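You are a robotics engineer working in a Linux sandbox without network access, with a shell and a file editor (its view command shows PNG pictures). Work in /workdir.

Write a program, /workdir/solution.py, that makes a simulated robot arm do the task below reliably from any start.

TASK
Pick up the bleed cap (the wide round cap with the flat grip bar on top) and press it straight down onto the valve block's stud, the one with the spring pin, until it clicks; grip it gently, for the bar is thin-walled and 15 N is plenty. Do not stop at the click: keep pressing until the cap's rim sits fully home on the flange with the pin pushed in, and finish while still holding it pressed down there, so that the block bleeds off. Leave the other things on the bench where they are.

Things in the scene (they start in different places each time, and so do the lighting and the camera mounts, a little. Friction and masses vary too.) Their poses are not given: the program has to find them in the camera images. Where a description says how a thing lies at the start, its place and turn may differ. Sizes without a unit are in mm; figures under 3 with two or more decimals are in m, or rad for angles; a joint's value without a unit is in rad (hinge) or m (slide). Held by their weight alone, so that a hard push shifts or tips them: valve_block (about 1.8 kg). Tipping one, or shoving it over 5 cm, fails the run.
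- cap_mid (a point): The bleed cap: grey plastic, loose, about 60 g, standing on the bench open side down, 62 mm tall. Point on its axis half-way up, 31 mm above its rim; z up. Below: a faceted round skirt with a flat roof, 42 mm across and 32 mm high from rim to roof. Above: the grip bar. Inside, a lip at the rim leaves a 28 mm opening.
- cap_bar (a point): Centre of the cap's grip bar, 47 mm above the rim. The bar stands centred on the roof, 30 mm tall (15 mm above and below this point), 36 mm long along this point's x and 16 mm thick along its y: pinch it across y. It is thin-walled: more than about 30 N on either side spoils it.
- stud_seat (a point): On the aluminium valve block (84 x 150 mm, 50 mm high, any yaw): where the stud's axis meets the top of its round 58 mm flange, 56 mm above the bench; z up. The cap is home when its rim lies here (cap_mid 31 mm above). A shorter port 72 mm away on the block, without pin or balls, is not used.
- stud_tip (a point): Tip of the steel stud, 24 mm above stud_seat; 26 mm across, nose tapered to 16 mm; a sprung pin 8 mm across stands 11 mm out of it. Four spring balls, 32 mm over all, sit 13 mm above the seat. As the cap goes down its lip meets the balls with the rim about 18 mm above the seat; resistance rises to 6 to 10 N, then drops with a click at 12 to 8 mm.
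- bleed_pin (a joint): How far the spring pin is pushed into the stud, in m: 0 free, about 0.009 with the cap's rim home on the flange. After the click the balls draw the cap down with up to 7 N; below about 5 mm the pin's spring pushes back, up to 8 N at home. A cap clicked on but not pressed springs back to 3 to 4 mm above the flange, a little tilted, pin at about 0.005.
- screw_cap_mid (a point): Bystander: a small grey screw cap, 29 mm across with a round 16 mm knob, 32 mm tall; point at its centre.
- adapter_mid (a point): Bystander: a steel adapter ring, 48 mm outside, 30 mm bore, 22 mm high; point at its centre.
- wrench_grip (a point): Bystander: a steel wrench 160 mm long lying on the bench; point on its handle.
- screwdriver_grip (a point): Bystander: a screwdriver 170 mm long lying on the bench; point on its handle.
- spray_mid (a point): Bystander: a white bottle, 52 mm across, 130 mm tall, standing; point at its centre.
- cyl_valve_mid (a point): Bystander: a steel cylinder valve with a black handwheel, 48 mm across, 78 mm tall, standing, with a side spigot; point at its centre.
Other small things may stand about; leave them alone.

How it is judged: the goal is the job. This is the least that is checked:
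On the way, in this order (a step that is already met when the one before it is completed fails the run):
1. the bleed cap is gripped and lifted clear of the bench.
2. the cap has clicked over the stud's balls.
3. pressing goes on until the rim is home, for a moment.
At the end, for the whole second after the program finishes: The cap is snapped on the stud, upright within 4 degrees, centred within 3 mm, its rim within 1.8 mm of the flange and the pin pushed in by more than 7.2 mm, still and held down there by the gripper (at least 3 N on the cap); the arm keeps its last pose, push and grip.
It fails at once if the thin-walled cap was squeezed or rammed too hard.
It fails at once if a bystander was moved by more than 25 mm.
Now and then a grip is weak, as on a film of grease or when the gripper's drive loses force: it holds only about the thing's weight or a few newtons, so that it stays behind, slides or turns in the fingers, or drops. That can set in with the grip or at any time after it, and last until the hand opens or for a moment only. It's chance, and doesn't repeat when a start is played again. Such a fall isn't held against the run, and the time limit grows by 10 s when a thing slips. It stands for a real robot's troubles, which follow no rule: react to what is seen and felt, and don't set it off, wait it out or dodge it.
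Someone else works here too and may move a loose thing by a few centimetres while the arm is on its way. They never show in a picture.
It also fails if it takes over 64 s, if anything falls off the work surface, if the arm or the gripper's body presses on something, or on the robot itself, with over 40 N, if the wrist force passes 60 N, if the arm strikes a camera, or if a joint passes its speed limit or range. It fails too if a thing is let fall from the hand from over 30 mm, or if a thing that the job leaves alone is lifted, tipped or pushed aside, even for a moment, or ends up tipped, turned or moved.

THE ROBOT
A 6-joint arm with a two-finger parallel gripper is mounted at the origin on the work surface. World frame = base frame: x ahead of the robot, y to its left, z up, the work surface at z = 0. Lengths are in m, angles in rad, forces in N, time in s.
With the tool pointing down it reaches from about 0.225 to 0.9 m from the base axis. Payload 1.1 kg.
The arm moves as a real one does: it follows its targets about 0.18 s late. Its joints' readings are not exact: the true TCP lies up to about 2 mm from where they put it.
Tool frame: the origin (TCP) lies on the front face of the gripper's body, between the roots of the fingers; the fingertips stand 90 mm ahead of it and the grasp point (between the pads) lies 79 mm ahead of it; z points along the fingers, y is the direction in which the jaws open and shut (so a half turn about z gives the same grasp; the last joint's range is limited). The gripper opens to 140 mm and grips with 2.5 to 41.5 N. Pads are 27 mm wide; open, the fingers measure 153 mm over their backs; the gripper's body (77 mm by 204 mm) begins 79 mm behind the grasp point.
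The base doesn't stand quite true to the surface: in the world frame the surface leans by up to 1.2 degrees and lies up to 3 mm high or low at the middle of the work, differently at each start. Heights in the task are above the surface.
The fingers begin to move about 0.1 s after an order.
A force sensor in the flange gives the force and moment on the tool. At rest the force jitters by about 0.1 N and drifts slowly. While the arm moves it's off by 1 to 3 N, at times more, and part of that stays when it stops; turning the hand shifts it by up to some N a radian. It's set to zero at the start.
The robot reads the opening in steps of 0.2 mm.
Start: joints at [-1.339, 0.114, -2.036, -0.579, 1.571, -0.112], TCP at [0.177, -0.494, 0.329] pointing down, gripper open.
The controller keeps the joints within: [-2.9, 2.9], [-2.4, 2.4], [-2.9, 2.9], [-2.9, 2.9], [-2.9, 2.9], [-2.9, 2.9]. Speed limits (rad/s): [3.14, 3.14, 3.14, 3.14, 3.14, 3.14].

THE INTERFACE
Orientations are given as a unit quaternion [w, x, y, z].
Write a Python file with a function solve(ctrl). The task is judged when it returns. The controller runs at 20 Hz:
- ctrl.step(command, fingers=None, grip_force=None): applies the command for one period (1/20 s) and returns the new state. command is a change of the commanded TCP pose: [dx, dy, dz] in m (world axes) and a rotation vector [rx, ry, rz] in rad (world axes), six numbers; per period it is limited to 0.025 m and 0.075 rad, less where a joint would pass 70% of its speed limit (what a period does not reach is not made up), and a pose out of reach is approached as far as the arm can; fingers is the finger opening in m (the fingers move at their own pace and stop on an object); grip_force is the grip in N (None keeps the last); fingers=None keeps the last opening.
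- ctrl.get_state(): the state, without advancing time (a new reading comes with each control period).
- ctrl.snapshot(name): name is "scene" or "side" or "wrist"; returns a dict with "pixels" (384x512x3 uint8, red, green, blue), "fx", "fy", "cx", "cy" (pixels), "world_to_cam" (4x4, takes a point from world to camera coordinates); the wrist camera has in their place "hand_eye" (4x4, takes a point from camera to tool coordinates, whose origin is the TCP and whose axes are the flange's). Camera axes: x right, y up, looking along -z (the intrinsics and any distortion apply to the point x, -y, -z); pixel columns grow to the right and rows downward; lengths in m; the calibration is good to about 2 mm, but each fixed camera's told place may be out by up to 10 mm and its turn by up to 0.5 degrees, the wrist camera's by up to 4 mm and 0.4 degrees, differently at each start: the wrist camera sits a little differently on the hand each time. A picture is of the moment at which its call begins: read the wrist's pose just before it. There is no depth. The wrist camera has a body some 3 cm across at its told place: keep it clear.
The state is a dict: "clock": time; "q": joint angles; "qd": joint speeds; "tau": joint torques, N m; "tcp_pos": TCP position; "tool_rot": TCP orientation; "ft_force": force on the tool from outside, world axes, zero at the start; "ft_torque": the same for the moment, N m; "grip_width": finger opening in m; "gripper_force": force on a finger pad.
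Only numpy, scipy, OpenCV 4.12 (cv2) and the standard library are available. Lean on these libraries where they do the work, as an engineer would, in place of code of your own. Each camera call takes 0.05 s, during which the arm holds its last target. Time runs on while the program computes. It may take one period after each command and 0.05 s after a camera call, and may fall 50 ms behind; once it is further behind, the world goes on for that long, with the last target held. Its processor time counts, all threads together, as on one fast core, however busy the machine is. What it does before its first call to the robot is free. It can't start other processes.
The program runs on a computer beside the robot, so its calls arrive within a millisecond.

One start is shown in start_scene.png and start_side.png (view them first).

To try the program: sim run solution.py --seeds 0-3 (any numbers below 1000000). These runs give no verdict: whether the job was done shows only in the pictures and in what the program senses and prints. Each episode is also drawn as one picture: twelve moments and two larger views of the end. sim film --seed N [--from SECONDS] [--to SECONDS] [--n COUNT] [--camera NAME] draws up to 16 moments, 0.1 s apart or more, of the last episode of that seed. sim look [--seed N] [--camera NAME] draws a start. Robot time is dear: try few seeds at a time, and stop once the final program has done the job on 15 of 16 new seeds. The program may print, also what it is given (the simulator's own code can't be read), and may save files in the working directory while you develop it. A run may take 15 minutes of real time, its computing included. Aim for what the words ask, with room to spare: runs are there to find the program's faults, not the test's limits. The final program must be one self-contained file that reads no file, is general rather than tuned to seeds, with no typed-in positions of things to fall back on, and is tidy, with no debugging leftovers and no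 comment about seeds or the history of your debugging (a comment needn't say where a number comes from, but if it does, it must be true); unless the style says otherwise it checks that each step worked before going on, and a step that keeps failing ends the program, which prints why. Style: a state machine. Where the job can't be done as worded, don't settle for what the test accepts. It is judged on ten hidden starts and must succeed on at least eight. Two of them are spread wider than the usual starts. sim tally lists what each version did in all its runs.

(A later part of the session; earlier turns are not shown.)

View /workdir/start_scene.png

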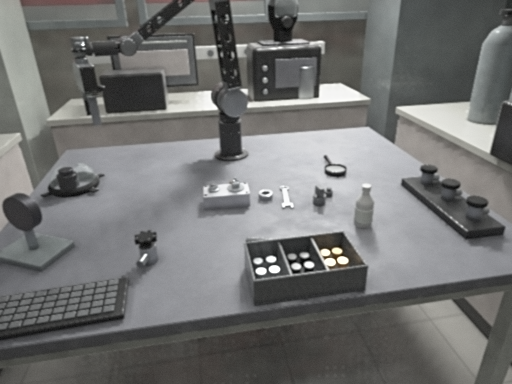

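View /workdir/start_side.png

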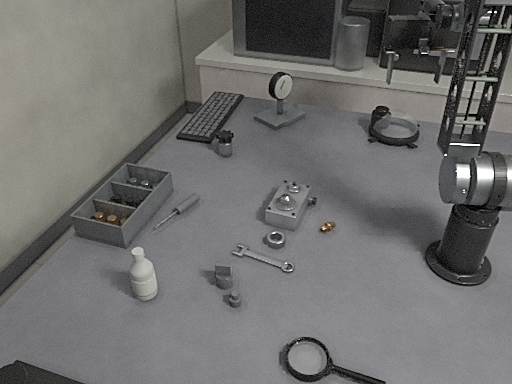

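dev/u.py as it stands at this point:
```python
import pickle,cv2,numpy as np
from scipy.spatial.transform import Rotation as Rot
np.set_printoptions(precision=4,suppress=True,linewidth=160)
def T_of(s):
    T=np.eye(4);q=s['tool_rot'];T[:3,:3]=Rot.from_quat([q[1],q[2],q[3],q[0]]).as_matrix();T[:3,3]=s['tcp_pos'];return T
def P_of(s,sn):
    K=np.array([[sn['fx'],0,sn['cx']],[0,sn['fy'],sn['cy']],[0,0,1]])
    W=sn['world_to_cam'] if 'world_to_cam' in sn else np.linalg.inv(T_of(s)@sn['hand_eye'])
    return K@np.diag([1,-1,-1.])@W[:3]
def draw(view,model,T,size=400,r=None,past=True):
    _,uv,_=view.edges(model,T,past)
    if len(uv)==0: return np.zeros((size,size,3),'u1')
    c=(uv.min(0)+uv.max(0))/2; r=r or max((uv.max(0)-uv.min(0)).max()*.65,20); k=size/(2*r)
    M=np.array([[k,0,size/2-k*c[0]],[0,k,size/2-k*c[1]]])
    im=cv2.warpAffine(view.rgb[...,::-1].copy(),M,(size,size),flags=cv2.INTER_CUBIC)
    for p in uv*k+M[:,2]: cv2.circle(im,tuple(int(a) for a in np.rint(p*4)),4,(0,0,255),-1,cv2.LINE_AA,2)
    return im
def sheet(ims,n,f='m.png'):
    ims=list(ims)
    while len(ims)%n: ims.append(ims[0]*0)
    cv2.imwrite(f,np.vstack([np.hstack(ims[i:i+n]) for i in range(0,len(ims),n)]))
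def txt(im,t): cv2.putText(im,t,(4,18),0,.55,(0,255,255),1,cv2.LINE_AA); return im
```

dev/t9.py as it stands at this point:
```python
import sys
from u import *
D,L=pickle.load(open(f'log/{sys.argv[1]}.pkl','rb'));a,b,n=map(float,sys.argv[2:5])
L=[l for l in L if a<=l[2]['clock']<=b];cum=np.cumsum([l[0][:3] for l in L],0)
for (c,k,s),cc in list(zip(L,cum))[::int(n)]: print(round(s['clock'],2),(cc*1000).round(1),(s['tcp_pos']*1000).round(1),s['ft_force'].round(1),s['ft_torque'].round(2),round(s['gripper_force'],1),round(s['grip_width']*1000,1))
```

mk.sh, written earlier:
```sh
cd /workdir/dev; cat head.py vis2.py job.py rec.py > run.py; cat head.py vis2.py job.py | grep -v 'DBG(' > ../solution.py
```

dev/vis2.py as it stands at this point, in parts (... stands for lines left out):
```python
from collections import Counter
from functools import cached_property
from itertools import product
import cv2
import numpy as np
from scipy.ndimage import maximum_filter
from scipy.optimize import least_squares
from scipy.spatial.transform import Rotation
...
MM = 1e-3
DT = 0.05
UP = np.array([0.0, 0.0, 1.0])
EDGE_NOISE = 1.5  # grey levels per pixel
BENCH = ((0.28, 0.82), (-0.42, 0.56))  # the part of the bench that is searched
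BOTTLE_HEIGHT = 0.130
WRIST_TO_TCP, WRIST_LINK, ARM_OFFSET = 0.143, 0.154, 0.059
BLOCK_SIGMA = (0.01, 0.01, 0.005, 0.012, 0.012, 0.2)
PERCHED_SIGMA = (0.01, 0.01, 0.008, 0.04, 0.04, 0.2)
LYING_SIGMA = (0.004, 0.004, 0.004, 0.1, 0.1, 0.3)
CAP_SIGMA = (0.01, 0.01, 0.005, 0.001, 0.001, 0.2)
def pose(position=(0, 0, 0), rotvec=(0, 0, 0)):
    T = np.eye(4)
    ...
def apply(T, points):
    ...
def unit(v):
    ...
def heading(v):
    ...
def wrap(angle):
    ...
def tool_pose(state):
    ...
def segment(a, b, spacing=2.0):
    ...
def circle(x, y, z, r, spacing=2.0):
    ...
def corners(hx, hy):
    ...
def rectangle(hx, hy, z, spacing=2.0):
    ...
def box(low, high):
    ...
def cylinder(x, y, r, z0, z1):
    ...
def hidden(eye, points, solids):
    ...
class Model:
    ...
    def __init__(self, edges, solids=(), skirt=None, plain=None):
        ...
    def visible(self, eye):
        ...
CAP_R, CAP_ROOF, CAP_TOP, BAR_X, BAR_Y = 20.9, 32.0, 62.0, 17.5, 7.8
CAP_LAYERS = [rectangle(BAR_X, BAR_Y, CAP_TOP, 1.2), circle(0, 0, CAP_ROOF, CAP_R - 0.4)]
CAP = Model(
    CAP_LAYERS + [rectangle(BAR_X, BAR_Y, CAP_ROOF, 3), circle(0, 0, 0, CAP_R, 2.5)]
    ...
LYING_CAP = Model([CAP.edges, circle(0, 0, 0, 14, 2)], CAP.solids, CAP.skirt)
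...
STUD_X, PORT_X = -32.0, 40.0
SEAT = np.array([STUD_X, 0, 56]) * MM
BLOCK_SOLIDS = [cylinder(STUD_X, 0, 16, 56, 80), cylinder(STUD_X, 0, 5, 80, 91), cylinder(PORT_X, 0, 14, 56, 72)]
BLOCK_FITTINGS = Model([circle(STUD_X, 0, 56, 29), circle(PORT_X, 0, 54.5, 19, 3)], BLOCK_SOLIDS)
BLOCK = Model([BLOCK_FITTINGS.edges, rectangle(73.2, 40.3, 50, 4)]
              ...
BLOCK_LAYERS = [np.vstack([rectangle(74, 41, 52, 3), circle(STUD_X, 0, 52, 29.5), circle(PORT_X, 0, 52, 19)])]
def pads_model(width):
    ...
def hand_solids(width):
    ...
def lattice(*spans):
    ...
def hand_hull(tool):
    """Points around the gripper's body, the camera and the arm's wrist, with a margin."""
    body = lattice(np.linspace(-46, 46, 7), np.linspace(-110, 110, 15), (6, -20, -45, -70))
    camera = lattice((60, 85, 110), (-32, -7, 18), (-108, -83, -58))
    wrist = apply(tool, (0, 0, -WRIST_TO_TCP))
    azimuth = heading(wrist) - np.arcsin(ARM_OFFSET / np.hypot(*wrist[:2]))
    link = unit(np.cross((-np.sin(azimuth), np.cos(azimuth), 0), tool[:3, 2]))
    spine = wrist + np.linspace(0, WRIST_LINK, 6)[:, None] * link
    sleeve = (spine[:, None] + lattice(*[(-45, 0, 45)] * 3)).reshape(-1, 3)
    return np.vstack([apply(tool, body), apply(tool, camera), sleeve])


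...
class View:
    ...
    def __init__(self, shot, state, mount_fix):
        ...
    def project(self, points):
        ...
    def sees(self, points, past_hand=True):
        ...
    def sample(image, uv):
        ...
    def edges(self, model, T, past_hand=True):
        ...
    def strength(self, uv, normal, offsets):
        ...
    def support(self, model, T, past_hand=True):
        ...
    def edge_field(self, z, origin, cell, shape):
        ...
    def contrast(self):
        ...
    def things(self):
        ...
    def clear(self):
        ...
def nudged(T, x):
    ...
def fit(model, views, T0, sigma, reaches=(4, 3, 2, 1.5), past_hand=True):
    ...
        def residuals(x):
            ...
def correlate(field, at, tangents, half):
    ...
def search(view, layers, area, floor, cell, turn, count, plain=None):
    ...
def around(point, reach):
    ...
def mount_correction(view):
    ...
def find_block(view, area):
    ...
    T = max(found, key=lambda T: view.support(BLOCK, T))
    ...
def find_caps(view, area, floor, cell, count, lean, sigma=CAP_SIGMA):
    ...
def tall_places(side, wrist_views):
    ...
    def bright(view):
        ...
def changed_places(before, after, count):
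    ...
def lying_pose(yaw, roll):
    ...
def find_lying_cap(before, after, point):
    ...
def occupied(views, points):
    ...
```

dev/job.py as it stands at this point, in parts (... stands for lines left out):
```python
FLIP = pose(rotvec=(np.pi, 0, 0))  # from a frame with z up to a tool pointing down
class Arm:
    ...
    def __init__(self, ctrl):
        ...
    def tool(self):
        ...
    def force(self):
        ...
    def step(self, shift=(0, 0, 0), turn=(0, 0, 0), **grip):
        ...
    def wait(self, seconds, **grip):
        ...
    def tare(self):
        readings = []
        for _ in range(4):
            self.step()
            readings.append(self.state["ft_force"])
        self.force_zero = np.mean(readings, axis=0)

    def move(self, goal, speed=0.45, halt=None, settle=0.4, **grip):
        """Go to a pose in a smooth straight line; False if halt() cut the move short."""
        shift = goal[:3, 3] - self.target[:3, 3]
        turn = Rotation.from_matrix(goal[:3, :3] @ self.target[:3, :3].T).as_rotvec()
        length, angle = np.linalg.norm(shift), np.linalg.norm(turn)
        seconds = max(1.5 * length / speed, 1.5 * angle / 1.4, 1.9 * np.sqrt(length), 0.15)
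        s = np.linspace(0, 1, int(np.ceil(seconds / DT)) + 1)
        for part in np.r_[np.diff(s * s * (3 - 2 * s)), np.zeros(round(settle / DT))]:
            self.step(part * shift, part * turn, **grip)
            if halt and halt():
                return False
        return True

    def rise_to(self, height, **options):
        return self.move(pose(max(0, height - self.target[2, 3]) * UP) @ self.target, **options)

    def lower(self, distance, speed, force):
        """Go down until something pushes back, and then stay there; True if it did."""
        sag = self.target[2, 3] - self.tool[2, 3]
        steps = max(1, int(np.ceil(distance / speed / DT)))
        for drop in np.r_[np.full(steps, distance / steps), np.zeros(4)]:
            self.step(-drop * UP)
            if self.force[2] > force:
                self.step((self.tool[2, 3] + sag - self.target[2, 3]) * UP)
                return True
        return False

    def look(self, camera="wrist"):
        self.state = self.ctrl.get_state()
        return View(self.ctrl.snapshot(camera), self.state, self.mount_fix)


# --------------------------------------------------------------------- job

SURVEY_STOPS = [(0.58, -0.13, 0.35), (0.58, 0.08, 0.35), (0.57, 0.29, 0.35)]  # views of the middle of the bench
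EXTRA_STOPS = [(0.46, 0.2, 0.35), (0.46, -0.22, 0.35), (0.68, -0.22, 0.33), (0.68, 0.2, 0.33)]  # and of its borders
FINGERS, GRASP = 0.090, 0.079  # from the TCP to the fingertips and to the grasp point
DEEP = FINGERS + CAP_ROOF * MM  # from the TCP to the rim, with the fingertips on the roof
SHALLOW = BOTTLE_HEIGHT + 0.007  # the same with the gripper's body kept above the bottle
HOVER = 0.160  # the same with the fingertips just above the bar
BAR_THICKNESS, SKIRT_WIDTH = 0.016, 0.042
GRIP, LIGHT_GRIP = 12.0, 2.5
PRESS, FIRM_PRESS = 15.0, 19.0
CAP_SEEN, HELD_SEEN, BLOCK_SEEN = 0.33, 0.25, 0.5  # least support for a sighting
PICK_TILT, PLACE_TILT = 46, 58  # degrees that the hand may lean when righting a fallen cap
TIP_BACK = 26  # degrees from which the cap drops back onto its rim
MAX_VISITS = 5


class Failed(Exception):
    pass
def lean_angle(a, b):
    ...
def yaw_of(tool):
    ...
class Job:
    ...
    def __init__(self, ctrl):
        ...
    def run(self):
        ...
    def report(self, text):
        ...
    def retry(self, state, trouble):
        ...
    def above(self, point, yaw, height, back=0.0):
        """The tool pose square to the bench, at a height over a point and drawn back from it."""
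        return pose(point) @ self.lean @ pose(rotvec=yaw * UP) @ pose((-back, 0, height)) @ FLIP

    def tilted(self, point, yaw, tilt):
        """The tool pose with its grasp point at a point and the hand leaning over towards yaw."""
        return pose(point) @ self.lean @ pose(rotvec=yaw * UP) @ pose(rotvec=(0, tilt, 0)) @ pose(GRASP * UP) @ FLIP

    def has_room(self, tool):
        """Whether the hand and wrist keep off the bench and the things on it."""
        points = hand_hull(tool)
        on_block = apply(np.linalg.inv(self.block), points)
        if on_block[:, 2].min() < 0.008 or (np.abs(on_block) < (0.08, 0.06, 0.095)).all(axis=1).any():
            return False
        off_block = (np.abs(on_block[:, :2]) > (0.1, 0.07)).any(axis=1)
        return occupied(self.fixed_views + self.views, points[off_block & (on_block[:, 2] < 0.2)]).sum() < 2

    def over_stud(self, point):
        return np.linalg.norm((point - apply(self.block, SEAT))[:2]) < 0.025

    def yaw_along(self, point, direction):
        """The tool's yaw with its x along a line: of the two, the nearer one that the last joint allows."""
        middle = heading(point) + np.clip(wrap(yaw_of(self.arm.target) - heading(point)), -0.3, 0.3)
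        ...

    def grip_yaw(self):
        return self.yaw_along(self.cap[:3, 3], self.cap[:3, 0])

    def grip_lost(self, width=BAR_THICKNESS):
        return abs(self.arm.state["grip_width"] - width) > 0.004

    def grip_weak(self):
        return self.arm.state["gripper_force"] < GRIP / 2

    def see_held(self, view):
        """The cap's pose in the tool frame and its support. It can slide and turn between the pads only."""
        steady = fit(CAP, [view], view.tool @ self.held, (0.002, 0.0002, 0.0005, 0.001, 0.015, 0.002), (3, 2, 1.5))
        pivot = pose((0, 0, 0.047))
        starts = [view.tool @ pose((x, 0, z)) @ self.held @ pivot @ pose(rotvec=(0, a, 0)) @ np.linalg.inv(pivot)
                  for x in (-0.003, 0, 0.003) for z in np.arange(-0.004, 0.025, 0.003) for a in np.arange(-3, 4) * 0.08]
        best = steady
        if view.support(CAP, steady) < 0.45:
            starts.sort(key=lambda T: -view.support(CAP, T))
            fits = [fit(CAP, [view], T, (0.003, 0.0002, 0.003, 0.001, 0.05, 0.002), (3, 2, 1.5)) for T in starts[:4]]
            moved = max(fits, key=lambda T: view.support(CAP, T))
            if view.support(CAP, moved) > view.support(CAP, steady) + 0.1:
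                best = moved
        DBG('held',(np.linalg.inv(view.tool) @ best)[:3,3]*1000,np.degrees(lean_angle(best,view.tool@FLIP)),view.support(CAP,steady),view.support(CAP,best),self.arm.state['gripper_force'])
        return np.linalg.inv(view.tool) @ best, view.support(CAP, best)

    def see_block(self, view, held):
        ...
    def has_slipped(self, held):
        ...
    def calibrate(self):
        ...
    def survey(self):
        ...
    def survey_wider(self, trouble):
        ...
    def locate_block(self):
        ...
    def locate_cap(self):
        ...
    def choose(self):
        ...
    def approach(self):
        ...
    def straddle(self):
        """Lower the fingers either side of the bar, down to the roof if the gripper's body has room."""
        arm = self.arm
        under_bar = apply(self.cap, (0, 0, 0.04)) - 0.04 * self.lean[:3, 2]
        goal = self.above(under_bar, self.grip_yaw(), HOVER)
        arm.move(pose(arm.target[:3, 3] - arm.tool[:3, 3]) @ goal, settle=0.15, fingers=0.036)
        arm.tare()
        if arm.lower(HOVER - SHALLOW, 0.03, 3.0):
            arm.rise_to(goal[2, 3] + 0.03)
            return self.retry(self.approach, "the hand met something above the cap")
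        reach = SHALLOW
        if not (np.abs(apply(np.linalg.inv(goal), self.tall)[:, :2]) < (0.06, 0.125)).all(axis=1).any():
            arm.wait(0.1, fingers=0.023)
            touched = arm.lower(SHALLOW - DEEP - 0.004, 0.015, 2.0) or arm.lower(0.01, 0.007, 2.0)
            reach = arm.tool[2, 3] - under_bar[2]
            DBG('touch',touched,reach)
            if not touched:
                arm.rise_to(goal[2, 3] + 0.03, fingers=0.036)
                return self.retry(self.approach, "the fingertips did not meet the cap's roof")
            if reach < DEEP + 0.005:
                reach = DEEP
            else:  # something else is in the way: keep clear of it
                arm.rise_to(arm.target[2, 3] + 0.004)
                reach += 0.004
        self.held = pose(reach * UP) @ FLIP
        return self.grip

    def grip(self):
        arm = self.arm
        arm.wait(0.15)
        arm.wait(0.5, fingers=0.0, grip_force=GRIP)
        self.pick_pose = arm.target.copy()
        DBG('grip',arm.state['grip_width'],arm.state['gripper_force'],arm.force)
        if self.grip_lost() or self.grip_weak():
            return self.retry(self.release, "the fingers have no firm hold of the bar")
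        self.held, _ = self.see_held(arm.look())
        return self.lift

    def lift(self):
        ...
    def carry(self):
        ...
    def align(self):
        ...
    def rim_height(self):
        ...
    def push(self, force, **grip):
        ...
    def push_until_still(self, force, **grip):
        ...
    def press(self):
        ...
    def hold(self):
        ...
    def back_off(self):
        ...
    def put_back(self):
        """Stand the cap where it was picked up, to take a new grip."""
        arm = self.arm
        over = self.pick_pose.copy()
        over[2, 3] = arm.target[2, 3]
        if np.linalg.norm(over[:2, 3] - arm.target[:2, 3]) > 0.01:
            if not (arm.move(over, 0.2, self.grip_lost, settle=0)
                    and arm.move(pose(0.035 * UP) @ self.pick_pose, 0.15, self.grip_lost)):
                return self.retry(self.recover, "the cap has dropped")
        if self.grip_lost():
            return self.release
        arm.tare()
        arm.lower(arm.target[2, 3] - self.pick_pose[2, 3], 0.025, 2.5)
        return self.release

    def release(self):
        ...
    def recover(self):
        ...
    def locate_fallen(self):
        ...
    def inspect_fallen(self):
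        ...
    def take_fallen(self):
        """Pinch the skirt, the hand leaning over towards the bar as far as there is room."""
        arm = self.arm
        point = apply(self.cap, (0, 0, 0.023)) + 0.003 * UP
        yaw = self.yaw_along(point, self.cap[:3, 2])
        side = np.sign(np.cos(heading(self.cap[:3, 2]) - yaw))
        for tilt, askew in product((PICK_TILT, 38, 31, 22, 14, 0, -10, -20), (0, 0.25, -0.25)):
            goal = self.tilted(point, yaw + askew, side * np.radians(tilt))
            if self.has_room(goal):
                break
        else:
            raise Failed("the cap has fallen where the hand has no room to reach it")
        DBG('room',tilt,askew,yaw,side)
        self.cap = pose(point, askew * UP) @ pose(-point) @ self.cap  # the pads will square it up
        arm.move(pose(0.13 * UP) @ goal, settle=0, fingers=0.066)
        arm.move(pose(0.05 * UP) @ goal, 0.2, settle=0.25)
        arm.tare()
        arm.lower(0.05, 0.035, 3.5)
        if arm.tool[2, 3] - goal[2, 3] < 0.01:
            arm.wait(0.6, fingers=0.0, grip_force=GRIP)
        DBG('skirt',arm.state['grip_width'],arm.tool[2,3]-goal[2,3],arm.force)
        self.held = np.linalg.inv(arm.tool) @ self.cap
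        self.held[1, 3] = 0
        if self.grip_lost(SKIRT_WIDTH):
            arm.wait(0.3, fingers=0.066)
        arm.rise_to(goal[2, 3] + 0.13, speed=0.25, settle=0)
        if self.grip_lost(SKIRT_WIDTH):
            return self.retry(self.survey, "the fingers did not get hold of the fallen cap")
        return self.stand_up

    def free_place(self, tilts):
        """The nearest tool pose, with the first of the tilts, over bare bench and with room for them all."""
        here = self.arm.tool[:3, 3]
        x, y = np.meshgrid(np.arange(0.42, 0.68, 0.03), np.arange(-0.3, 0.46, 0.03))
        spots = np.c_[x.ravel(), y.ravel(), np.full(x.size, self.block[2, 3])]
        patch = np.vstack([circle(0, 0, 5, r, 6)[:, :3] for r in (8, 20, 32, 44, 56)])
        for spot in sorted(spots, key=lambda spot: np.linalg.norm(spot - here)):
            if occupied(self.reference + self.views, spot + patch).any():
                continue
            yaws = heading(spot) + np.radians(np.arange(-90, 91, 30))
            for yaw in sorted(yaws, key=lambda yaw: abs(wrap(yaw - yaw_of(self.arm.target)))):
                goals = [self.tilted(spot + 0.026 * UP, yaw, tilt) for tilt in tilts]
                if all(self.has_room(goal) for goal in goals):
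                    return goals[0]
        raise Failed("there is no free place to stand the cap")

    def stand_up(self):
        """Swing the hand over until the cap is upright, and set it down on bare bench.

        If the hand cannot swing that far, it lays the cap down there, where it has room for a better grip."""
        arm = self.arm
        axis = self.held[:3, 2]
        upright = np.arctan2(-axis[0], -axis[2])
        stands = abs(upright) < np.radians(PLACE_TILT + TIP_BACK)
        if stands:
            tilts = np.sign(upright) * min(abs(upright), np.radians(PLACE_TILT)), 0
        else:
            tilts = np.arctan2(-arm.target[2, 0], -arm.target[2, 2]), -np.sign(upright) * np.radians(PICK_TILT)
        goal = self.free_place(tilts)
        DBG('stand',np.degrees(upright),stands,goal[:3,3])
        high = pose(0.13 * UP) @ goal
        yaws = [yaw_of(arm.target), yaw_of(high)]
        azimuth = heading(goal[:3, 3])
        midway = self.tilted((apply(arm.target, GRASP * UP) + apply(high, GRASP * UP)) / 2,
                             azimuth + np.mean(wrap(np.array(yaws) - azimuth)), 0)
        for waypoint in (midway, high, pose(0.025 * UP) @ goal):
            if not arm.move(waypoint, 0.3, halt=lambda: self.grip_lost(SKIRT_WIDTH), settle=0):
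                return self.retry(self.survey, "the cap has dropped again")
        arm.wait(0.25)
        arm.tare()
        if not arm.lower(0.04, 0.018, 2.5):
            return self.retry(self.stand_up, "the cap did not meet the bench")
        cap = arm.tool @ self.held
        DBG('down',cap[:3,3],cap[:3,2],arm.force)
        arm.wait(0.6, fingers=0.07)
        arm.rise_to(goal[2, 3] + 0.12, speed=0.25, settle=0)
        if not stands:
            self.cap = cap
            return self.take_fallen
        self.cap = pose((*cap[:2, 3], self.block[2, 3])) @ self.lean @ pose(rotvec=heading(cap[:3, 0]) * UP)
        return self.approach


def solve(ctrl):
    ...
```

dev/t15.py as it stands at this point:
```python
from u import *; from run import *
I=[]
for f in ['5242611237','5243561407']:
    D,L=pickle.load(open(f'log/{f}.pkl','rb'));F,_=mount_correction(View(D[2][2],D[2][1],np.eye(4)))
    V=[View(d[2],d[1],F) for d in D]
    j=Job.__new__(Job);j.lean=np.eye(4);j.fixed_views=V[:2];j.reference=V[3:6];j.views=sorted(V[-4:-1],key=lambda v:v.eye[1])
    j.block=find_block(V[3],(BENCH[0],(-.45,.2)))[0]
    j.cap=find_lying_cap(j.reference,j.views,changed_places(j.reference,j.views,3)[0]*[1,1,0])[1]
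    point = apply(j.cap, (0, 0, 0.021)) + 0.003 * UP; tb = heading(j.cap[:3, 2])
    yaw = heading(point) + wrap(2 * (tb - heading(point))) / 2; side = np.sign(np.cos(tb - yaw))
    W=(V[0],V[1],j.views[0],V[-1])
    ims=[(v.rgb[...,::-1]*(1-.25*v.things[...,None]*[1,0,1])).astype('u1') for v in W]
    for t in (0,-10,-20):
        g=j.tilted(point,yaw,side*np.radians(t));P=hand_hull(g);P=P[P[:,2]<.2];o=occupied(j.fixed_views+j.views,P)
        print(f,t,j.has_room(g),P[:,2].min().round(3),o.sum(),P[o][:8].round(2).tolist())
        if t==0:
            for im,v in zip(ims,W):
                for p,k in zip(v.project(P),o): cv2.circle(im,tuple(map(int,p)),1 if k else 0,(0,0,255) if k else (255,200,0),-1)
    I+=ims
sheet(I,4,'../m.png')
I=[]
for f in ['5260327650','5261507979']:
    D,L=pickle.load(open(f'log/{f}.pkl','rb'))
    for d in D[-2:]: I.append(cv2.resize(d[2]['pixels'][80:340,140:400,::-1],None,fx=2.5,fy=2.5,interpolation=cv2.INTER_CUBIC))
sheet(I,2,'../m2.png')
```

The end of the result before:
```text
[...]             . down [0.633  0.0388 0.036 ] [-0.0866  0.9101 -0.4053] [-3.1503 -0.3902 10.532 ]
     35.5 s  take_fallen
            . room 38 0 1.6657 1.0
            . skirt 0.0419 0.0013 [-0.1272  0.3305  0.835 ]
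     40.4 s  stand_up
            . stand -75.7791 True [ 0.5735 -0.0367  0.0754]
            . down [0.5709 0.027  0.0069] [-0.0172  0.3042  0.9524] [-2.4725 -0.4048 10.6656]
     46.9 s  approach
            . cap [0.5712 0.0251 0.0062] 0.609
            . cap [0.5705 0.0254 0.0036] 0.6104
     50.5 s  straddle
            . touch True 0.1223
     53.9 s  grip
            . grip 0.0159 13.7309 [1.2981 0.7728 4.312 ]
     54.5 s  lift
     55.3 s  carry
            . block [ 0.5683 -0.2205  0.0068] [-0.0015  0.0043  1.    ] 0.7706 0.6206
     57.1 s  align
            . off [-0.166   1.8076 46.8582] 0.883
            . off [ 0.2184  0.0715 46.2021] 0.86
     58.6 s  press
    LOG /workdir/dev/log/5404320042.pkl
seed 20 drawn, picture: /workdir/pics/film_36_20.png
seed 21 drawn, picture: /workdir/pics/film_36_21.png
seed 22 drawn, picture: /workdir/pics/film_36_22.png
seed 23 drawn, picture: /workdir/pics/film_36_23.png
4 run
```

```bash
cd /workdir/dev; cat > t16.py <<'E'
from u import *; from run import *
D,L=pickle.load(open(f'log/5446038067.pkl','rb'));F,_=mount_correction(View(D[2][2],D[2][1],np.eye(4)))
I=[]
for d in D:
    if 68<d[1]['clock']<81 and d[1]['grip_width']<.02:
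        v=View(d[2],d[1],F);j=Job.__new__(Job);j.held=pose(DEEP*UP)@FLIP
        class A: state=d[1]
        j.arm=A;h,s=j.see_held(v);I.append(txt(draw(v,CAP,v.tool@h,450,70),f"{d[1]['clock']:.1f}"))
sheet(I,4,'../m.png')
for c,k,s in L:
    if np.abs(s['qd']).max()>1.9: print(round(s['clock'],2),s['q'].round(2),s['qd'].round(2))
E
python3 t16.py; python3 t9.py 5446038067 38.5 40.5 2;python3 t9.py 5446038067 69 72.5 3; cd ..; sim film --seed 23 --from 25 --to 48 --n 16 --camera side
```

View /workdir/m.png

```text
        . held [ -9.7478   0.0383 121.0687] 4.6804 -0.1011 0.5588 13.2321
        . held [ -6.9823  -0.0809 124.8562] 0.523 -0.0283 0.5416 11.9997
        . held [ -2.8132   0.035  116.2994] 0.6309 -0.1162 0.3504 13.2561
        . held [ -2.5884   0.0654 116.3457] 0.3461 -0.0881 0.336 12.9937
56.87 [ 0.47  0.78 -1.19  0.02  1.79  0.65] [-0.02  0.74  1.53  1.93  0.39 -0.9 ]
56.92 [ 0.47  0.82 -1.11  0.12  1.8   0.6 ] [-0.01  0.82  1.66  2.01  0.35 -0.92]
56.97 [ 0.47  0.86 -1.02  0.22  1.82  0.56] [ 0.    0.9   1.81  2.08  0.3  -0.93]
57.02 [ 0.47  0.91 -0.93  0.32  1.83  0.51] [-0.    0.98  1.94  2.11  0.24 -0.91]
57.07 [ 0.47  0.96 -0.83  0.43  1.85  0.47] [ 0.    1.04  2.04  2.09  0.19 -0.85]
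57.12 [ 0.47  1.01 -0.73  0.53  1.85  0.43] [ 0.01  1.07  2.11  2.02  0.14 -0.77]
57.17 [ 0.47  1.06 -0.62  0.63  1.86  0.39] [ 0.01  1.09  2.14  1.91  0.1  -0.66]
57.22 [ 0.47  1.12 -0.51  0.72  1.86  0.36] [ 0.02  1.09  2.17  1.78  0.07 -0.54]
57.27 [ 0.47  1.17 -0.4   0.81  1.87  0.34] [ 0.02  1.08  2.18  1.65  0.05 -0.44]
57.32 [ 0.47  1.23 -0.29  0.89  1.87  0.32] [ 0.01  1.06  2.17  1.55  0.04 -0.37]
38.51 [-0.  -0.  -1.7] [544.2 349.8  95.9] [-1.1 -2.4  0.7] [0.55 0.22 0.  ] 0.0 66.1
38.61 [-0.  -0.  -5.2] [544.3 349.9  92.6] [-0.6 -2.7  1.3] [0.56 0.23 0.01] 0.0 66.1
38.71 [-0.  -0.  -6.9] [544.4 349.9  89.2] [-1.  -2.8  1.1] [0.56 0.23 0.  ] 0.0 66.1
38.81 [-0.  -0.  -6.9] [544.3 349.9  86.3] [-0.6 -2.4  0.9] [0.56 0.23 0.01] 0.0 66.1
38.91 [ 0.   0.  -6.9] [544.3 349.9  85.3] [-0.8 -2.6  1. ] [0.55 0.24 0.01] 0.0 66.1
39.01 [ 0.   0.  -6.9] [544.5 350.   85.4] [-0.7 -2.   1. ] [0.56 0.24 0.01] 0.0 61.2
39.11 [ 0.   0.  -6.9] [544.5 350.1  85.4] [-0.5 -2.2  1.1] [0.57 0.23 0.03] 12.0 45.1
39.21 [ 0.   0.  -6.9] [544.5 350.   85.4] [-1.  -2.4  1.1] [0.57 0.26 0.02] 11.9 45.1
39.31 [ 0.   0.  -6.9] [544.6 350.1  85.4] [-1.1 -2.5  1.3] [ 0.54  0.25 -0.  ] 2.6 41.9
39.41 [ 0.   0.  -6.9] [544.6 350.1  85.3] [-0.8 -2.5  1.1] [0.57 0.22 0.02] 1.8 41.9
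39.51 [ 0.   0.  -5.4] [544.6 350.   85.3] [-0.8 -2.4  0.9] [0.57 0.22 0.02] 1.8 41.9
39.61 [0.  0.  5.1] [544.6 350.   85.5] [-0.7 -2.6  0.4] [0.62 0.26 0.01] 1.8 41.9
39.71 [ 0.   0.  23.3] [544.5 350.   90.3] [-0.6 -2.3 -0.4] [0.62 0.24 0.03] 1.8 41.9
39.81 [ 0.  0. 46.] [544.7 350.1 103.9] [-1.5 -2.3  0.2] [0.57 0.21 0.02] 0.0 32.4
39.91 [ 0.   0.  70.2] [544.9 350.3 123.6] [-2.  -2.9  1. ] [0.58 0.23 0.02] 0.0 4.5
40.01 [ 0.  0. 93.] [544.6 350.1 145.8] [-0.2 -3.4  0.9] [0.58 0.22 0.01] 0.0 0.5
40.11 [  0.    0.  111.1] [544.6 350.1 169. ] [-1.2 -3.2  1.1] [0.55 0.22 0.01] 0.0 0.5
40.21 [  0.    0.  121.6] [544.8 350.2 190.1] [-1.6 -2.8  0.3] [0.54 0.22 0.02] 0.0 0.5
40.31 [  0.    0.  124.6] [544.8 350.2 205.7] [ 0.1 -3.   1.2] [0.53 0.2  0.02] 0.0 0.5
40.41 [  0.    0.  134.2] [544.6 350.1 213.4] [-1.6 -2.9  0.8] [0.54 0.21 0.01] 0.0 5.2
69.03 [0. 0. 0.] [598.  443.8 119.8] [-2.2 -1.3  3.3] [-0.13  0.06 -0.04] 1.5 22.9
69.18 [0. 0. 0.] [598.  443.8 119.8] [-0.8 -1.3  2.8] [-0.07 -0.14 -0.04] 1.4 18.3
69.33 [0. 0. 0.] [598.  443.9 119.8] [-1.5 -0.8  3.4] [ 0.01 -0.1  -0.03] 13.2 15.9
69.48 [0. 0. 0.] [598.  443.9 119.8] [-0.6 -0.2  3.4] [ 0.15 -0.28 -0.04] 13.2 15.9
69.83 [0.  0.  3.1] [597.9 443.9 119.8] [-0.4 -0.2  4.4] [ 0.19 -0.37 -0.04] 13.3 15.9
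69.97 [ 0.   0.  13.7] [596.8 443.2 120.8] [-1.6 -0.8 -0.7] [-0.05 -0.04 -0.04] 13.0 15.9
70.12 [ 0.  0. 20.] [596.7 443.1 129.8] [-1.8  0.2 -1.3] [-0.01 -0.05 -0.04] 12.0 15.9
70.28 [ 0.  0. 20.] [597.5 443.6 138. ] [-1.7 -0.7 -0.3] [-0.   -0.07 -0.04] 12.0 15.9
70.42 [ 0.  0. 20.] [597.5 443.6 139. ] [-1.5 -1.  -0.8] [-0.01 -0.06 -0.03] 12.0 15.9
70.78 [ 0.  0. 20.] [597.7 443.7 139.3] [-1.7 -0.7 -1. ] [-0.01 -0.06 -0.04] 12.0 15.9
70.92 [ 0.   0.  17.5] [597.7 443.7 139.5] [-1.5 -0.7 -1. ] [-0.01 -0.06 -0.03] 12.0 15.9
71.08 [ 0.   0.  13.8] [597.9 443.8 138.7] [-1.6 -1.2 -0.6] [-0.02 -0.05 -0.03] 12.0 15.9
71.22 [ 0.  0. 10.] [598.1 444.  134.8] [-2.1 -0.5 -0.3] [-0.03 -0.07 -0.06] 12.0 15.9
71.38 [0.  0.  6.3] [598.2 444.  130.8] [-2.4 -0.7 -0.2] [-0.03 -0.06 -0.05] 12.0 15.9
71.53 [0.  0.  2.5] [598.  443.9 126.7] [-1.7 -1.1 -0.5] [-0.03 -0.05 -0.05] 12.0 15.9
71.67 [0.  0.  5.2] [598.4 444.3 124.5] [-3.  -0.6  7.9] [-0.15  0.41 -0.06] 12.0 15.9
71.83 [0.  0.  5.2] [598.1 444.1 123.9] [-1.3 -0.3  0.3] [-0.04 -0.03 -0.04] 0.0 20.6
71.97 [0.  0.  5.2] [597.8 443.8 123.6] [-1.7 -0.5  0.1] [-0.02 -0.04 -0.03] 0.0 38.7
72.12 [0.  0.  6.4] [597.8 443.8 124.3] [-1.6 -1.  -0.3] [-0.01 -0.05 -0.03] 0.0 39.9
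72.28 [ 0.   0.  21.1] [597.5 443.6 126.4] [-1.2 -1.3  0.3] [-0.01 -0.05 -0.03] 0.0 39.9
72.42 [ 0.   0.  40.7] [596.9 443.3 138.5] [-1.5 -1.1 -1. ] [-0.02 -0.05 -0.05] 0.0 39.9
picture: /workdir/pics/part_1_23.png
```

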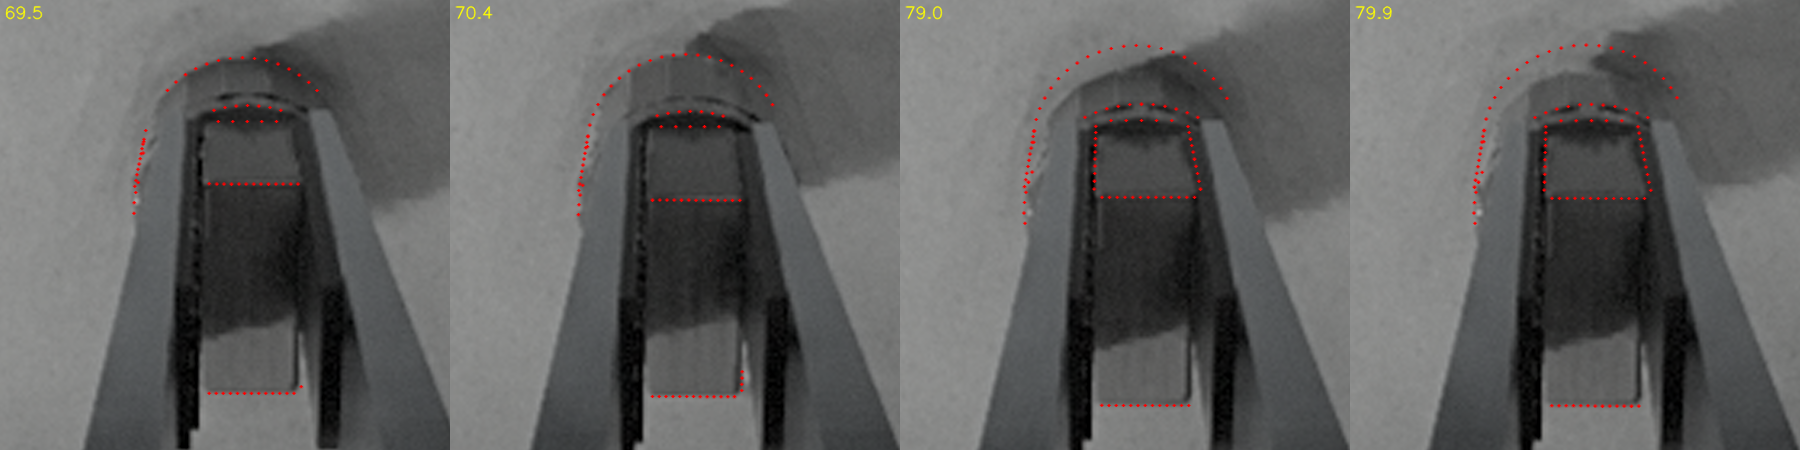

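```bash
cd /workdir/dev; python3 - <<'E'
s=open('vis2.py').read()
s=s.replace("lattice((60, 85, 110), (-32, -7, 18), (-108, -83, -58))","lattice((65, 85, 105), (-27, -7, 13), (-103, -83, -63))")
open('vis2.py','w').write(s)
s=open('job.py').read()
s=s.replace('''            if halt and halt():
                return False
        return True
''','''            if halt and halt():
                return False
        if settle >= 0.25 and self.strayed():
            self.wait(0.3)
            if self.strayed():  # the controller cut some order short: take up the move from where the arm is
                self.target = self.tool
                return self.move(goal, 0.15, halt, settle=0.24) and self.move(goal, halt=halt, settle=0.1)
        return True

    def strayed(self):
        error = np.linalg.inv(self.target) @ self.tool
        return np.linalg.norm(error[:3, 3]) > 0.005 or Rotation.from_matrix(error[:3, :3]).magnitude() > 0.015
''')
s=s.replace('''    def move(self, goal, speed=0.45, halt=None, settle=0.4, **grip):
        """Go to a pose in a smooth straight line; False if halt() cut the move short."""''','''    def glide(self, goal, speed, halt, settle, **grip):
        """Order a smooth straight line to a pose; False if halt() cut it short."""''')
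a=s.index("        if settle >= 0.25 and self.strayed");b=s.index("    def strayed")
s=s[:a]+'''        return True

    def move(self, goal, speed=0.45, halt=None, settle=0.4, **grip):
        """Glide to a pose and, if stopping there, make up for what the controller cut short."""
        if not self.glide(goal, speed, halt, settle, **grip):
            return False
        if settle >= 0.25 and self.strayed():
            self.wait(0.3)
            if self.strayed():
                self.target = self.tool
                return self.glide(goal, 0.15, halt, settle)
        return True

'''+s[b:]
s=s.replace("for x in (-0.003, 0, 0.003) for z in np.arange(-0.004, 0.025, 0.003) for a in np.arange(-3, 4) * 0.08]","for x, z, a in product(np.arange(-2, 3) * 0.003, np.arange(-5, 9) * 0.003, np.arange(-3, 4) * 0.08)\n                  if self.held[2, 3] + z > DEEP - 0.002]")
s=s.replace('''    def grip_weak(self):
        return self.arm.state["gripper_force"] < GRIP / 2
''','''    def grip_weak(self):
        return self.arm.state["gripper_force"] < GRIP / 2

    def pinch(self, width):
        """Close the fingers on something this wide, anew if the grip feels weak; True if they hold."""
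        for _ in range(3):
            self.arm.wait(0.55, fingers=0.0, grip_force=GRIP)
            if self.grip_lost(width) or not self.grip_weak():
                break
            self.report("  the grip feels weak")
            self.arm.wait(0.45, fingers=width + 0.01)
        return not (self.grip_lost(width) or self.grip_weak())
''')
s=s.replace('''        arm.wait(0.15)
        arm.wait(0.5, fingers=0.0, grip_force=GRIP)
        self.pick_pose = arm.target.copy()
''','''        arm.wait(0.1)
        holds = self.pinch(BAR_THICKNESS)
        self.pick_pose = arm.target.copy()
''').replace('''        if self.grip_lost() or self.grip_weak():
            return self.retry(self.release''','''        if not holds:
            return self.retry(self.release''')
s=s.replace('''        if arm.tool[2, 3] - goal[2, 3] < 0.01:
            arm.wait(0.6, fingers=0.0, grip_force=GRIP)
''','''        holds = arm.tool[2, 3] - goal[2, 3] < 0.01 and self.pinch(SKIRT_WIDTH)
''').replace('''        if self.grip_lost(SKIRT_WIDTH):
            arm.wait(0.3''','''        if not holds:
            arm.wait(0.3''').replace("0.016, 0.042","0.016, 0.0435")
# unload the roof after touching it
s=s.replace('''            if reach < DEEP + 0.005:
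                reach = DEEP
''','''            if reach < DEEP + 0.005:
                arm.step(0.0007 * UP)  # take the load off the roof
                reach = DEEP
''')
s=s.replace('''        arm.lower(arm.target[2, 3] - self.pick_pose[2, 3], 0.025, 2.5)
''','''        if arm.lower(arm.target[2, 3] - self.pick_pose[2, 3], 0.025, 2.5):
            arm.step(0.001 * UP)
''')
a=s.index("    def has_room");b=s.index("    def over_stud")
s=s[:a]+'''    def conflicts(self, tool):
        """How many points around the hand and wrist may be inside things; infinite for the bench and the block."""
        points = hand_hull(tool)
        height = points[:, 2] - self.block[2, 3]
        on_block = np.abs(apply(np.linalg.inv(self.block), points))
        if height.min() < 0.008 or (on_block < (0.08, 0.05, 0.094)).all(axis=1).any():
            return np.inf
        off_block = (on_block[:, :2] > (0.1, 0.07)).any(axis=1)
        return occupied(self.fixed_views + self.views, points[off_block & (height < 0.2)]).sum()

'''+s[b:]
a=s.index("        for tilt, askew in product");b=s.index("        self.cap = pose(point, askew")
s=s[:a]+'''        options = [(self.tilted(point, yaw + askew, side * np.radians(tilt)), askew)
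                   for tilt, askew in product((PICK_TILT, 38, 31, 24, 14, 0, -10, -20), (0, 0.25, -0.25))]
        conflicts = [max(self.conflicts(goal), 1) for goal, _ in options]
        DBG('room',conflicts,yaw,side)
        if min(conflicts) > 4:
            raise Failed("the cap has fallen where the hand has no room to reach it")
        goal, askew = options[np.argmin(conflicts)]
'''+s[b:]
s=s.replace('''                if all(self.has_room(goal) for goal in goals):''','''                if all(np.hypot(*apply(goal, -WRIST_TO_TCP * UP)[:2]) < 0.72 and self.conflicts(goal) < 2
                       for goal in goals):''')
s=s.replace("PICK_TILT, PLACE_TILT = 46, 58  # degrees that the hand may lean when righting a fallen cap","PICK_TILT, PLACE_TILTS = 46, (-63, 55)  # degrees that the hand may lean when righting a fallen cap")
s=s.replace('''        stands = abs(upright) < np.radians(PLACE_TILT + TIP_BACK)
        if stands:
            tilts = np.sign(upright) * min(abs(upright), np.radians(PLACE_TILT)), 0
''','''        tilt = np.clip(upright, *np.radians(PLACE_TILTS))
        stands = abs(upright - tilt) < np.radians(TIP_BACK)
        if stands:
            tilts = tilt, 0
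''')
open('job.py','w').write(s)
s=open('t15.py').read().replace("['5242611237','5243561407']","['5362023809','5404320042']").replace("j.has_room","j.conflicts").replace("V[-4:-1]","[V[i] for i in ids[:3]]").replace("V[-1])","V[ids[3]])")
s=s.replace("    j=Job.__new__","    ids=[i for i in range(7,len(D)) if D[i][1]['grip_width']>.13][-4:] if f[1]=='3' else [i for i in range(10,len(D)) if D[i][1]['grip_width']>.13][:4]\n    j=Job.__new__").replace("(0,-10,-20)","(46,31,14,0,-10,-20)").replace("t==0","t==14")
open('t15.py','w').write(s[:s.rindex("I=[]")])
E
sh mk.sh; python3 t15.py
```

View /workdir/m.png

View /workdir/pics/part_1_23.png

```text
5362023809 46 98 0.046 92 [[0.31, -0.07, 0.05], [0.29, -0.11, 0.08], [0.28, -0.12, 0.1], [0.31, -0.11, 0.08], [0.3, -0.13, 0.1], [0.31, -0.14, 0.1], [0.34, -0.11, 0.06], [0.33, -0.13, 0.08]]
5362023809 31 48 0.067 48 [[0.31, -0.08, 0.09], [0.3, -0.09, 0.11], [0.29, -0.1, 0.13], [0.31, -0.11, 0.13], [0.32, -0.12, 0.13], [0.4, -0.13, 0.09], [0.31, -0.08, 0.12], [0.33, -0.04, 0.08]]
5362023809 14 inf 0.088 43 [[0.31, -0.07, 0.16], [0.33, -0.04, 0.09], [0.32, -0.05, 0.12], [0.34, -0.03, 0.1], [0.33, -0.03, 0.12], [0.33, -0.04, 0.14], [0.35, -0.04, 0.12], [0.34, -0.02, 0.1]]
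5362023809 0 24 0.101 32 [[0.33, -0.04, 0.1], [0.33, -0.04, 0.13], [0.33, -0.04, 0.15], [0.34, -0.03, 0.1], [0.34, -0.03, 0.13], [0.34, -0.03, 0.15], [0.35, -0.03, 0.13], [0.35, -0.03, 0.15]]
5362023809 -10 inf 0.092 29 [[0.34, -0.03, 0.11], [0.34, -0.02, 0.13], [0.34, -0.02, 0.16], [0.35, -0.03, 0.13], [0.35, -0.03, 0.16], [0.34, -0.02, 0.11], [0.34, -0.01, 0.13], [0.35, -0.01, 0.16]]
5362023809 -20 inf 0.081 26 [[0.34, -0.02, 0.11], [0.35, -0.01, 0.14], [0.35, -0.0, 0.16], [0.35, 0.01, 0.18], [0.36, -0.02, 0.11], [0.36, -0.02, 0.14], [0.36, -0.01, 0.16], [0.35, -0.0, 0.11]]
5404320042 46 120 0.049 120 [[0.77, 0.11, 0.15], [0.81, 0.08, 0.15], [0.77, 0.13, 0.14], [0.77, 0.11, 0.12], [0.78, 0.12, 0.14], [0.78, 0.1, 0.12], [0.79, 0.11, 0.14], [0.79, 0.09, 0.12]]
5404320042 31 52 0.071 52 [[0.66, 0.15, 0.09], [0.8, 0.03, 0.09], [0.77, 0.13, 0.14], [0.77, 0.11, 0.12], [0.78, 0.12, 0.14], [0.77, 0.09, 0.1], [0.78, 0.1, 0.12], [0.79, 0.09, 0.12]]
5404320042 14 5 0.091 5 [[0.8, 0.03, 0.09], [0.77, 0.13, 0.17], [0.78, 0.15, 0.17], [0.78, 0.14, 0.15], [0.79, 0.16, 0.14]]
5404320042 0 1 0.105 1 [[0.77, 0.13, 0.17]]
5404320042 -10 0 0.096 0 []
5404320042 -20 0 0.084 0 []
```

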